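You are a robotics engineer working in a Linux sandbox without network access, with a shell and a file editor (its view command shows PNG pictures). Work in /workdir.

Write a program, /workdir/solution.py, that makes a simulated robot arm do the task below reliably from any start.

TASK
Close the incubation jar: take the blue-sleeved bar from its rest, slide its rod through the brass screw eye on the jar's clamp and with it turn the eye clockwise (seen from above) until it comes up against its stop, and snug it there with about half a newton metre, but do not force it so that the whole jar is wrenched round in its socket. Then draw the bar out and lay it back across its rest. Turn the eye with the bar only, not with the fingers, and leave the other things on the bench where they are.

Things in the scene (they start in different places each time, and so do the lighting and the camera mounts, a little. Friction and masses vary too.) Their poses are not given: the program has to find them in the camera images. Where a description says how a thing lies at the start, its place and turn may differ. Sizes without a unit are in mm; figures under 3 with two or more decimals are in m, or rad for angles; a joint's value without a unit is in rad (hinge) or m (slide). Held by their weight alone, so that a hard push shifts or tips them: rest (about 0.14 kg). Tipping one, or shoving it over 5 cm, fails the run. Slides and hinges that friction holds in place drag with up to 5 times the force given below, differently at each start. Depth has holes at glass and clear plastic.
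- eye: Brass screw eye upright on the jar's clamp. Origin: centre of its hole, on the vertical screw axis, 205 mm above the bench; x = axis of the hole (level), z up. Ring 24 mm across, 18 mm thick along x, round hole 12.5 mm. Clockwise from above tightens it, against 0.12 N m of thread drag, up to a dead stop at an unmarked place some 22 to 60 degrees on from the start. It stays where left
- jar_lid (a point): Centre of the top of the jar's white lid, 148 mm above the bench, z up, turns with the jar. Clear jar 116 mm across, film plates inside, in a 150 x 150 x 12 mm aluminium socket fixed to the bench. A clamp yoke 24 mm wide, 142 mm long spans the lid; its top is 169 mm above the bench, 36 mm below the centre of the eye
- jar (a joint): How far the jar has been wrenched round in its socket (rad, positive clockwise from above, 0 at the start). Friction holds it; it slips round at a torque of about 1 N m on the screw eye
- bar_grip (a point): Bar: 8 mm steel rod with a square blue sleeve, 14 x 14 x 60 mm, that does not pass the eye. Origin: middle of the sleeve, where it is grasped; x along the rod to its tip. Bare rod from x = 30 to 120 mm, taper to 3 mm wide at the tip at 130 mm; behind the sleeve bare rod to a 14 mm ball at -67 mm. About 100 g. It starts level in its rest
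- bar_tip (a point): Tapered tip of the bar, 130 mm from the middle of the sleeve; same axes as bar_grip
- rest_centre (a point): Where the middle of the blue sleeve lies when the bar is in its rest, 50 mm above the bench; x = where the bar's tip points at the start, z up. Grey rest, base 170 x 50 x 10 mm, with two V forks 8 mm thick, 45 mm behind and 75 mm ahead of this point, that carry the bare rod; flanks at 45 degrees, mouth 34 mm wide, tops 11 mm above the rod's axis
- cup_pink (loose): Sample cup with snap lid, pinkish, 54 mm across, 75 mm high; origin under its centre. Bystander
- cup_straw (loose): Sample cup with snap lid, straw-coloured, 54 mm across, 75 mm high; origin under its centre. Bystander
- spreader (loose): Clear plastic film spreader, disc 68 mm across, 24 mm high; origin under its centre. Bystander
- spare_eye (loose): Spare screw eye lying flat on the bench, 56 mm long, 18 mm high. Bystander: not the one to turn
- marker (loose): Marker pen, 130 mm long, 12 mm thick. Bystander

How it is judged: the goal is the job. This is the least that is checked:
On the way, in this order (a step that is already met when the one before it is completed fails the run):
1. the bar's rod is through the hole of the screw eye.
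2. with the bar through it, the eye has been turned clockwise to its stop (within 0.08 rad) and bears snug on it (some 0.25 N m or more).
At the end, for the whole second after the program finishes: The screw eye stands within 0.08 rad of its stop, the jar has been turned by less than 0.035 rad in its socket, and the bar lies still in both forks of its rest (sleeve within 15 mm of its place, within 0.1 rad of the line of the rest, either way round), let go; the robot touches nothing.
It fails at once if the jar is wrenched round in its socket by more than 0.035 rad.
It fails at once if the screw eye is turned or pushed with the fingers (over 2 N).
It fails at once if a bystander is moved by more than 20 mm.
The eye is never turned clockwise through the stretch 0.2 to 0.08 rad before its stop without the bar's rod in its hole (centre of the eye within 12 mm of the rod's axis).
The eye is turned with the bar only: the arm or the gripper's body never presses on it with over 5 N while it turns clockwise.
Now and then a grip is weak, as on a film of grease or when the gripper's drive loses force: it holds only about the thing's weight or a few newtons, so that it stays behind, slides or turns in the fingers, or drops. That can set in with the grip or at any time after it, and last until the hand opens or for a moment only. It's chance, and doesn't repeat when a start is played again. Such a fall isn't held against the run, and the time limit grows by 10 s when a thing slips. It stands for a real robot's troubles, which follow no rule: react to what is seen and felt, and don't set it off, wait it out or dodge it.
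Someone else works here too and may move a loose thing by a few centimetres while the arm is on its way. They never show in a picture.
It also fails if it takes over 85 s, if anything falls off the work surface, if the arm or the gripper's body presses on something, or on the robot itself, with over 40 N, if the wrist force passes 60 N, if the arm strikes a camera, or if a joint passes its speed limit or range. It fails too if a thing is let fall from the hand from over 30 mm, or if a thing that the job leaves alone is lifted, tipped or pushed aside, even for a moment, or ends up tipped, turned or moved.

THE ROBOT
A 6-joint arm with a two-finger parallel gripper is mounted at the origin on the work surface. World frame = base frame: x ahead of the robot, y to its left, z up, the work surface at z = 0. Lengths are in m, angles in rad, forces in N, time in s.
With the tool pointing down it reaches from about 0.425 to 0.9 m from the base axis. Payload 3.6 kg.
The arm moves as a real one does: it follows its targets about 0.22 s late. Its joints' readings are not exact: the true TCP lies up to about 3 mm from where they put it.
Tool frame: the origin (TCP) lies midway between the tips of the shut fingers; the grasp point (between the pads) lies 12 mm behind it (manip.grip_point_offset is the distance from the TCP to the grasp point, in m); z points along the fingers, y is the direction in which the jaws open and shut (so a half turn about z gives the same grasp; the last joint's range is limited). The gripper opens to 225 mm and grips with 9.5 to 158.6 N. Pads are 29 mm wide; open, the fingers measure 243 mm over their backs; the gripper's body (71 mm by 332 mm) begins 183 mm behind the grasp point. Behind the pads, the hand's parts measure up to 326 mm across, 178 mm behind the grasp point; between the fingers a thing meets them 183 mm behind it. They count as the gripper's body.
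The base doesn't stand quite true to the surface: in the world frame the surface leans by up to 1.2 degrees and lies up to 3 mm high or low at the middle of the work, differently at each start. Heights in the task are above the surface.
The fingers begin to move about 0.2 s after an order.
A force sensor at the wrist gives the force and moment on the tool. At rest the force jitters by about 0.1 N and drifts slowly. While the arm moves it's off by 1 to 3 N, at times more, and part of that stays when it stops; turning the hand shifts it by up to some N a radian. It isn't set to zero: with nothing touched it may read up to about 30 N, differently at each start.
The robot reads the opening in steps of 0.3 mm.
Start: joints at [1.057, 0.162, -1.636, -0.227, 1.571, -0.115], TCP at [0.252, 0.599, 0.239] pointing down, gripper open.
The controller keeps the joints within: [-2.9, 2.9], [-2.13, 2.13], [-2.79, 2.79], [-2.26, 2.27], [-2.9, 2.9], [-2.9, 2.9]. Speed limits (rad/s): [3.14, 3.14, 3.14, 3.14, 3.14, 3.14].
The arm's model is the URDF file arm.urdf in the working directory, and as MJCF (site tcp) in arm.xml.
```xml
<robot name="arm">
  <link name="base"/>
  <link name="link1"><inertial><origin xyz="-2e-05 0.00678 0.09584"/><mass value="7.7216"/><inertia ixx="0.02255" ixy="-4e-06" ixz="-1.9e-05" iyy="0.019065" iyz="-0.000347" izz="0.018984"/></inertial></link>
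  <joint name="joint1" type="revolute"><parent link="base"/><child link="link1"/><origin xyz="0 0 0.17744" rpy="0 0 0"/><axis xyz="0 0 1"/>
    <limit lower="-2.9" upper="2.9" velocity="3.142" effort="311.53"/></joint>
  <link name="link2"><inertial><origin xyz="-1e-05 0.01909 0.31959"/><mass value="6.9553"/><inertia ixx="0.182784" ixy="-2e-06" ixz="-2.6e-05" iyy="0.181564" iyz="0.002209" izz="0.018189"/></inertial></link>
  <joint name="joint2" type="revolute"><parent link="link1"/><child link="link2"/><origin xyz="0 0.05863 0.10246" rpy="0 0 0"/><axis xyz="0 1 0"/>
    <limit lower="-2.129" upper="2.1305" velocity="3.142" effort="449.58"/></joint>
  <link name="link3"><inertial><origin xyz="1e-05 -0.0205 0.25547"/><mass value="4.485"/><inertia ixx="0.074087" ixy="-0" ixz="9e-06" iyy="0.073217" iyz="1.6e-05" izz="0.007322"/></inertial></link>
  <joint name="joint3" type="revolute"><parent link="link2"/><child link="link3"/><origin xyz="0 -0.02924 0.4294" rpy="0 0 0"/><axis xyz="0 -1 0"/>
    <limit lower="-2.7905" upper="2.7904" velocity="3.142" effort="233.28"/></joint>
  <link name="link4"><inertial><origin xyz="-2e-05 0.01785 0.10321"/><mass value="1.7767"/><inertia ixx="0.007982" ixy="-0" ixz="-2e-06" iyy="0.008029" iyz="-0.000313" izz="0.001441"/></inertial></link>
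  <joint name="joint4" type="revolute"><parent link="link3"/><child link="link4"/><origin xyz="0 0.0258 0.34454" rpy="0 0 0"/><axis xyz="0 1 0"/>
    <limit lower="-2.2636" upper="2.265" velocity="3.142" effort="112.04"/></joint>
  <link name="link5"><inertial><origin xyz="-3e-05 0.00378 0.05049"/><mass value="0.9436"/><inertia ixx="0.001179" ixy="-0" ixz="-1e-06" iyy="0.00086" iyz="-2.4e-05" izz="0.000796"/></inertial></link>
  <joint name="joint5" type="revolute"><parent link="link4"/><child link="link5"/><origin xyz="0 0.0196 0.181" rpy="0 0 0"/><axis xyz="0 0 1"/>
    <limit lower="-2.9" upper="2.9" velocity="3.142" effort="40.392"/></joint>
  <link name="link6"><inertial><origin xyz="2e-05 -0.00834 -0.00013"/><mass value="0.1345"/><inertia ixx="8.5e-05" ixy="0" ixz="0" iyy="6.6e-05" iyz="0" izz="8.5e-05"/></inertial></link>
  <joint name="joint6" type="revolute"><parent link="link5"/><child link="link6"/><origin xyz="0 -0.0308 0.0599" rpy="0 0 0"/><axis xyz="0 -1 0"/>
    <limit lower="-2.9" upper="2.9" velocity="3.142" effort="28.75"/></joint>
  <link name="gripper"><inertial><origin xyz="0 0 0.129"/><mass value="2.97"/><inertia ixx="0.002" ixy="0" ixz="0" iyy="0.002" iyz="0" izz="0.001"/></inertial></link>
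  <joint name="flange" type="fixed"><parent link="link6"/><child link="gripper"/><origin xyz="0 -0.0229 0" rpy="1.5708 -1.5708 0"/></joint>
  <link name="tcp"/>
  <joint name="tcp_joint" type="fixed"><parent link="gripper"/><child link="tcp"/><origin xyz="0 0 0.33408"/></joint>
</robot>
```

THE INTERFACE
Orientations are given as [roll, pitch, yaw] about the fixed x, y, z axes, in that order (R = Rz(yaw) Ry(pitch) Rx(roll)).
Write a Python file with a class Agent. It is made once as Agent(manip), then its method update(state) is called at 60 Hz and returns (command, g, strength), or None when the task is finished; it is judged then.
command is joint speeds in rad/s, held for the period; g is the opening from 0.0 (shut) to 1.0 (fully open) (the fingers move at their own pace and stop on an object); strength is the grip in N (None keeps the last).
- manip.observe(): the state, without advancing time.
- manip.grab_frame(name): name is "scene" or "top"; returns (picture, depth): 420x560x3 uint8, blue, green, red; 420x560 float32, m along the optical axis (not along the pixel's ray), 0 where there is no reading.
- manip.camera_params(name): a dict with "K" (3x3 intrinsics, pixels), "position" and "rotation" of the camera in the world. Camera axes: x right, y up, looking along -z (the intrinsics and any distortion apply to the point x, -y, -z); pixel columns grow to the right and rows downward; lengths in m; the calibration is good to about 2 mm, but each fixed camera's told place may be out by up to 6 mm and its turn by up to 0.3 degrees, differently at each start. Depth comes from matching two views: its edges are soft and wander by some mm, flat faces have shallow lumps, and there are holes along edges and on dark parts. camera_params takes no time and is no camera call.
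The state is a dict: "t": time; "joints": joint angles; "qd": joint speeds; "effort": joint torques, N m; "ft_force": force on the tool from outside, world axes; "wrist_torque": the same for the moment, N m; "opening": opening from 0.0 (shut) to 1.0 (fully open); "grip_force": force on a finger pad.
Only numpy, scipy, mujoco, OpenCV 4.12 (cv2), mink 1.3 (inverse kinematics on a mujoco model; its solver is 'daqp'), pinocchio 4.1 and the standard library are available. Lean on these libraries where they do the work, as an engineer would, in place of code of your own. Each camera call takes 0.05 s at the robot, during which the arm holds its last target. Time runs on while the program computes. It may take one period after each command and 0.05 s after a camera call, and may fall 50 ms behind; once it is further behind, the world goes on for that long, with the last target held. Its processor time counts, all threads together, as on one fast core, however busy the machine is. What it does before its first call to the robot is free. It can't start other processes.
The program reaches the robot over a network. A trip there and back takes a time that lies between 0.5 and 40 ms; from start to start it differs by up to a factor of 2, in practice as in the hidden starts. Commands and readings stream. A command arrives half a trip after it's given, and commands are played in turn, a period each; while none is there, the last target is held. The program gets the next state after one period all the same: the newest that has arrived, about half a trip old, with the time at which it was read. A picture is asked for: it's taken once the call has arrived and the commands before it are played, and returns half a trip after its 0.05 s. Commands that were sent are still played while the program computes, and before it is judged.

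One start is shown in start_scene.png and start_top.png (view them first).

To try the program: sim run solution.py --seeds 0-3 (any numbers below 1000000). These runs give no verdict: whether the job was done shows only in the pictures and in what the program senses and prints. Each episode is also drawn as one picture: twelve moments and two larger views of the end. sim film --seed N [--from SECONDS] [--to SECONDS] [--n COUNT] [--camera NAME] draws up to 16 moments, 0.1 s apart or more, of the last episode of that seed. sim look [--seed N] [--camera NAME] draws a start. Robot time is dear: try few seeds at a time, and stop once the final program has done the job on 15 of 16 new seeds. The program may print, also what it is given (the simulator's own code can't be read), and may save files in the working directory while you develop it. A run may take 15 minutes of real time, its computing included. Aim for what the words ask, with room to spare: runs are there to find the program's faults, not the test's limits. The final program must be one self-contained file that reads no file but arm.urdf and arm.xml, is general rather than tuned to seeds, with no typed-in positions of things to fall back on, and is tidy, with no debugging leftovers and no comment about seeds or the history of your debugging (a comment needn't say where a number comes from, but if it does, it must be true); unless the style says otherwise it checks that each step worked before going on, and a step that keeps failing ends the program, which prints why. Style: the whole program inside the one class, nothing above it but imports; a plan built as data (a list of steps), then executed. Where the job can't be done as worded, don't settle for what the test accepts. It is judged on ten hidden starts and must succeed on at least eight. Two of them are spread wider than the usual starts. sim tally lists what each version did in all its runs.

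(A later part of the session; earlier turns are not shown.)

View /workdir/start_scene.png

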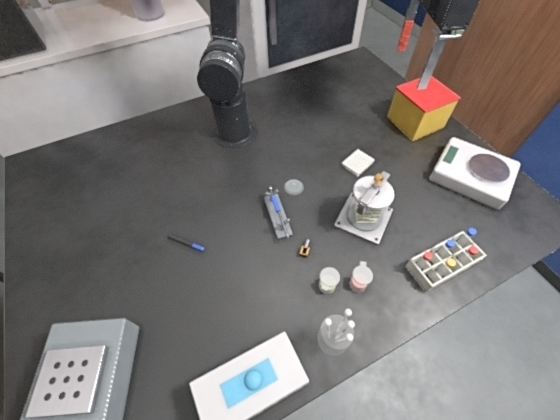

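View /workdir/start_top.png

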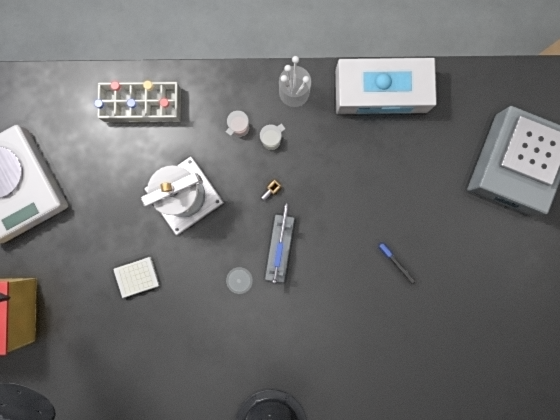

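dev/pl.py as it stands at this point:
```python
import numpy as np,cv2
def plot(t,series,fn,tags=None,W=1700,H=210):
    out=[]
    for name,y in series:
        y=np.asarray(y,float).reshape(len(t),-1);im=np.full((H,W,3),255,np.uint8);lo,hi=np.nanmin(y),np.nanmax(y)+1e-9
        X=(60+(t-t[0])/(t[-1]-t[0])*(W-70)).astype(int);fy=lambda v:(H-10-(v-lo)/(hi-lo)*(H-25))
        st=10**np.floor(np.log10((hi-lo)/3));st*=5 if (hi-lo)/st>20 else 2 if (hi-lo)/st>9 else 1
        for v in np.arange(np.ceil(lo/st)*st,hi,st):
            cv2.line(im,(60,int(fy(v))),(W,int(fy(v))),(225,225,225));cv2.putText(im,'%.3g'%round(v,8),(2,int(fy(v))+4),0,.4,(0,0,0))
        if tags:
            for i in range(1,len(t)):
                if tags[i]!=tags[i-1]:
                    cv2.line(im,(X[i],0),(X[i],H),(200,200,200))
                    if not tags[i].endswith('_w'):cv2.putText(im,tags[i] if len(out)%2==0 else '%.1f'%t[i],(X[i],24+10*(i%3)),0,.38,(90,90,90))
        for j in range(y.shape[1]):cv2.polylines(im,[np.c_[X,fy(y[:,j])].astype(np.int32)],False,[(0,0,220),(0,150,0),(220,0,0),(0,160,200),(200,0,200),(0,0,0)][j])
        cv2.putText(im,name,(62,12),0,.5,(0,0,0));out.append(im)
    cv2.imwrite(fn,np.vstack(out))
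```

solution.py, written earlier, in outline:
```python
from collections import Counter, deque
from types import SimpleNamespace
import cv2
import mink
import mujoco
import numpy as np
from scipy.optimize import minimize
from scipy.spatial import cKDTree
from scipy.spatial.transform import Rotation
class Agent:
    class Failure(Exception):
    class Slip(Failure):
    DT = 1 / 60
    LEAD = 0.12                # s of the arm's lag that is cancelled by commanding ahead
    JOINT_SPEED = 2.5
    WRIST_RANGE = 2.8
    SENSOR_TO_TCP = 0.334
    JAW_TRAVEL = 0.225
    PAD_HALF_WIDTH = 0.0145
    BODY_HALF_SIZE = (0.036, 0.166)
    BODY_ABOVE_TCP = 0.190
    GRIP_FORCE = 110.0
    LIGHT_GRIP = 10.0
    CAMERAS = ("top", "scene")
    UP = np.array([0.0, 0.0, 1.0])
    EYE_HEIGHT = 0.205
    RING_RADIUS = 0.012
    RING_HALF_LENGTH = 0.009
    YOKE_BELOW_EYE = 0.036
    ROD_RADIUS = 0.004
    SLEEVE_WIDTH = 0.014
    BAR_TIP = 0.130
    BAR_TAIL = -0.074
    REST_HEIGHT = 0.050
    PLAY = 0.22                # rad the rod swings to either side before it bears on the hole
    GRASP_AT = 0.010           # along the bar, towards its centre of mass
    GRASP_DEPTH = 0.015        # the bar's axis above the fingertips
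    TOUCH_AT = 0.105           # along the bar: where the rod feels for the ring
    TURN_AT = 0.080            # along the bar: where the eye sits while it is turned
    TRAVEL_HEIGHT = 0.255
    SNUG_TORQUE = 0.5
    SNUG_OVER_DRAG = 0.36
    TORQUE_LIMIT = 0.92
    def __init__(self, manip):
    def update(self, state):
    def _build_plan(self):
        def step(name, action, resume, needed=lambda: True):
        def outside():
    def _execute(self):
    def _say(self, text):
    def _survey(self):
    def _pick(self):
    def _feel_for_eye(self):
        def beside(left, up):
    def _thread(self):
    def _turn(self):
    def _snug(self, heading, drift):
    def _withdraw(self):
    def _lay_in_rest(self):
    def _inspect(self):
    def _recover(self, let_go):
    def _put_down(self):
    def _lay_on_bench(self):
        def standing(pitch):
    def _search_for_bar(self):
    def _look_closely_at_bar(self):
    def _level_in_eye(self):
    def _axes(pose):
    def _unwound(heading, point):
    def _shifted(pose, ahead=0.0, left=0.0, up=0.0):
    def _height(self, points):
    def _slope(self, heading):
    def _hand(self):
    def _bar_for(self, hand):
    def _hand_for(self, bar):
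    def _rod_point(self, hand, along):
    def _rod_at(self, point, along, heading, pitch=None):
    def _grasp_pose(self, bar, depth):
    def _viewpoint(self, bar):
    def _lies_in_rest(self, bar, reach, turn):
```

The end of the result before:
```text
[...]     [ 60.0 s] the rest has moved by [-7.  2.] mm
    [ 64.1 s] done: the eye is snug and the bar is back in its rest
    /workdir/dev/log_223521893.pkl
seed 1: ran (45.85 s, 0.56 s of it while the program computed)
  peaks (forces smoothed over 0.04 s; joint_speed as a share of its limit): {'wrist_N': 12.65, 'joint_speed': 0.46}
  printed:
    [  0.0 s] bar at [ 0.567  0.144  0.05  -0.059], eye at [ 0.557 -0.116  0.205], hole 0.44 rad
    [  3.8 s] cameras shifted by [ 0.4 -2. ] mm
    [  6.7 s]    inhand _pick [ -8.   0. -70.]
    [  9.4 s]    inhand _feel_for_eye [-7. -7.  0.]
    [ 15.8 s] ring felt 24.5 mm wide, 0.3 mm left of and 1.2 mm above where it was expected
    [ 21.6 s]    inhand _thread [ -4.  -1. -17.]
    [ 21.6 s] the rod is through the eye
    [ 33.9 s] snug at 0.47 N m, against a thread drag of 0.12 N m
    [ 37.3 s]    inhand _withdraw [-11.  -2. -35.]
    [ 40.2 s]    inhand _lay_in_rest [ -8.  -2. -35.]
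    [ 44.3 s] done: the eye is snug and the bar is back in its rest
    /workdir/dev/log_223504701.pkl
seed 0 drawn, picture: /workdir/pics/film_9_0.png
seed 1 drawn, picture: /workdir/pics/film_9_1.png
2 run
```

```bash
cd /workdir/dev; cat > pt.py <<'E'
import pickle,sys,numpy as np
from pl import plot
L,PI=pickle.load(open(sys.argv[1],'rb'));a,b=float(sys.argv[2]),float(sys.argv[3])
L=[l for l in L if a<l['t']<b];g=lambda k:np.array([l[k] for l in L]);t=g('t');tags=[l['tag'] for l in L]
ld=np.array([l['ld'] or [0]*5 for l in L]);e=g('hand')-g('target')
plot(t,[('ahead,left,up',ld[:,:3]),('torque,twist',ld[:,3:]),('heading',np.c_[g('hand')[:,3],g('target')[:,3]]),('err',np.clip(e[:,:4]*1e3,-6,6)),('eye',(g('eye')-g('eye')[-1])*1e3),('F',g('ft_force')-g('ft_force')[0]),('open',np.clip(g('opening')*225,0,20)),('gf',g('grip_force'))],'p.png',tags)
E
python pt.py log_223521893.pkl 23 64; cp p.png p0.png;  python pt.py log_223504701.pkl 29 38
cat > ih.py <<'E'
import sys,pickle,cv2,numpy as np
sys.path.insert(0,'/workdir');import os;os.chdir('/workdir')
from solution import Agent
from types import SimpleNamespace as NS
class M:
    def camera_params(s,n):return dict(K=np.eye(3),position=[0,0,0],rotation=[0,0,0])
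def load(p):
    a=Agent(M());a.state=p['st'];a.bench=p['bench'];a.eye=p['eye'];a.in_hand=p['in_hand'];a.rest=p['rest'];a.target=a._hand()
    cam=NS(K=p['cam'][0],position=p['cam'][1],rotation=p['cam'][2]);a.cameras[p['name']]=cam
    return a,NS(camera=cam,depth=p['depth'].astype(float),picture=p['pic'].astype(np.float32))
def px(cam,X):
    c=(X-cam.position)@cam.rotation;K=cam.K
    return np.stack([K[0,2]+K[0,0]*c[...,0]/-c[...,2],K[1,2]-K[1,1]*c[...,1]/-c[...,2]],-1)
if __name__=='__main__':
  rows=[]
  for f in sys.argv[1:]:
    for p in pickle.load(open('dev/'+f,'rb'))[1][3:]:
        if p['name']!='scene':continue
        a,v=load(p);h=a._hand();u0,v0=px(v.camera,a._rod_point(h,.04)).round().astype(int);r=45
        im=cv2.resize(v.picture[max(0,v0-r):v0+r,u0-r:u0+r].astype(np.uint8),(270,270),interpolation=cv2.INTER_CUBIC)
        for s in(-.067,-.03,.03,.08,.13):cv2.circle(im,tuple(((px(v.camera,a._rod_point(h,s))-[u0-r,v0-r]+.5)*3).astype(int)),2,(0,0,255),-1)
        Q=(a._cloud(v).reshape(-1,3)-h[:3])@a._axes(h).T*1e3;Q=Q[(abs(Q[:,1])<8)&(abs(Q[:,0])<150)&(abs(Q[:,2])<70)]
        g=np.full((270,560,3),255,np.uint8);cv2.line(g,(0,int(135-2*a.in_hand[1]*1e3)),(560,int(135-2*a.in_hand[1]*1e3)),(0,0,255))
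        for q in Q:cv2.circle(g,(int(220+2*q[0]),int(135-2*q[2])),1,(0,0,0),-1)
        cv2.putText(g,'%s %.1f'%(p['tag'],p['st']['t']),(5,15),0,.5,(0,0,0));rows.append(np.hstack([im,g]))
  if len(rows)%2:rows.append(rows[0]*0)
  cv2.imwrite('dev/b.png',np.vstack([np.hstack(rows[i:i+2]) for i in range(0,min(len(rows),14),2)]))
E
python ih.py log_223521893.pkl log_223504701.pkl
```

View /workdir/dev/p0.png

View /workdir/dev/p.png

View /workdir/dev/b.png

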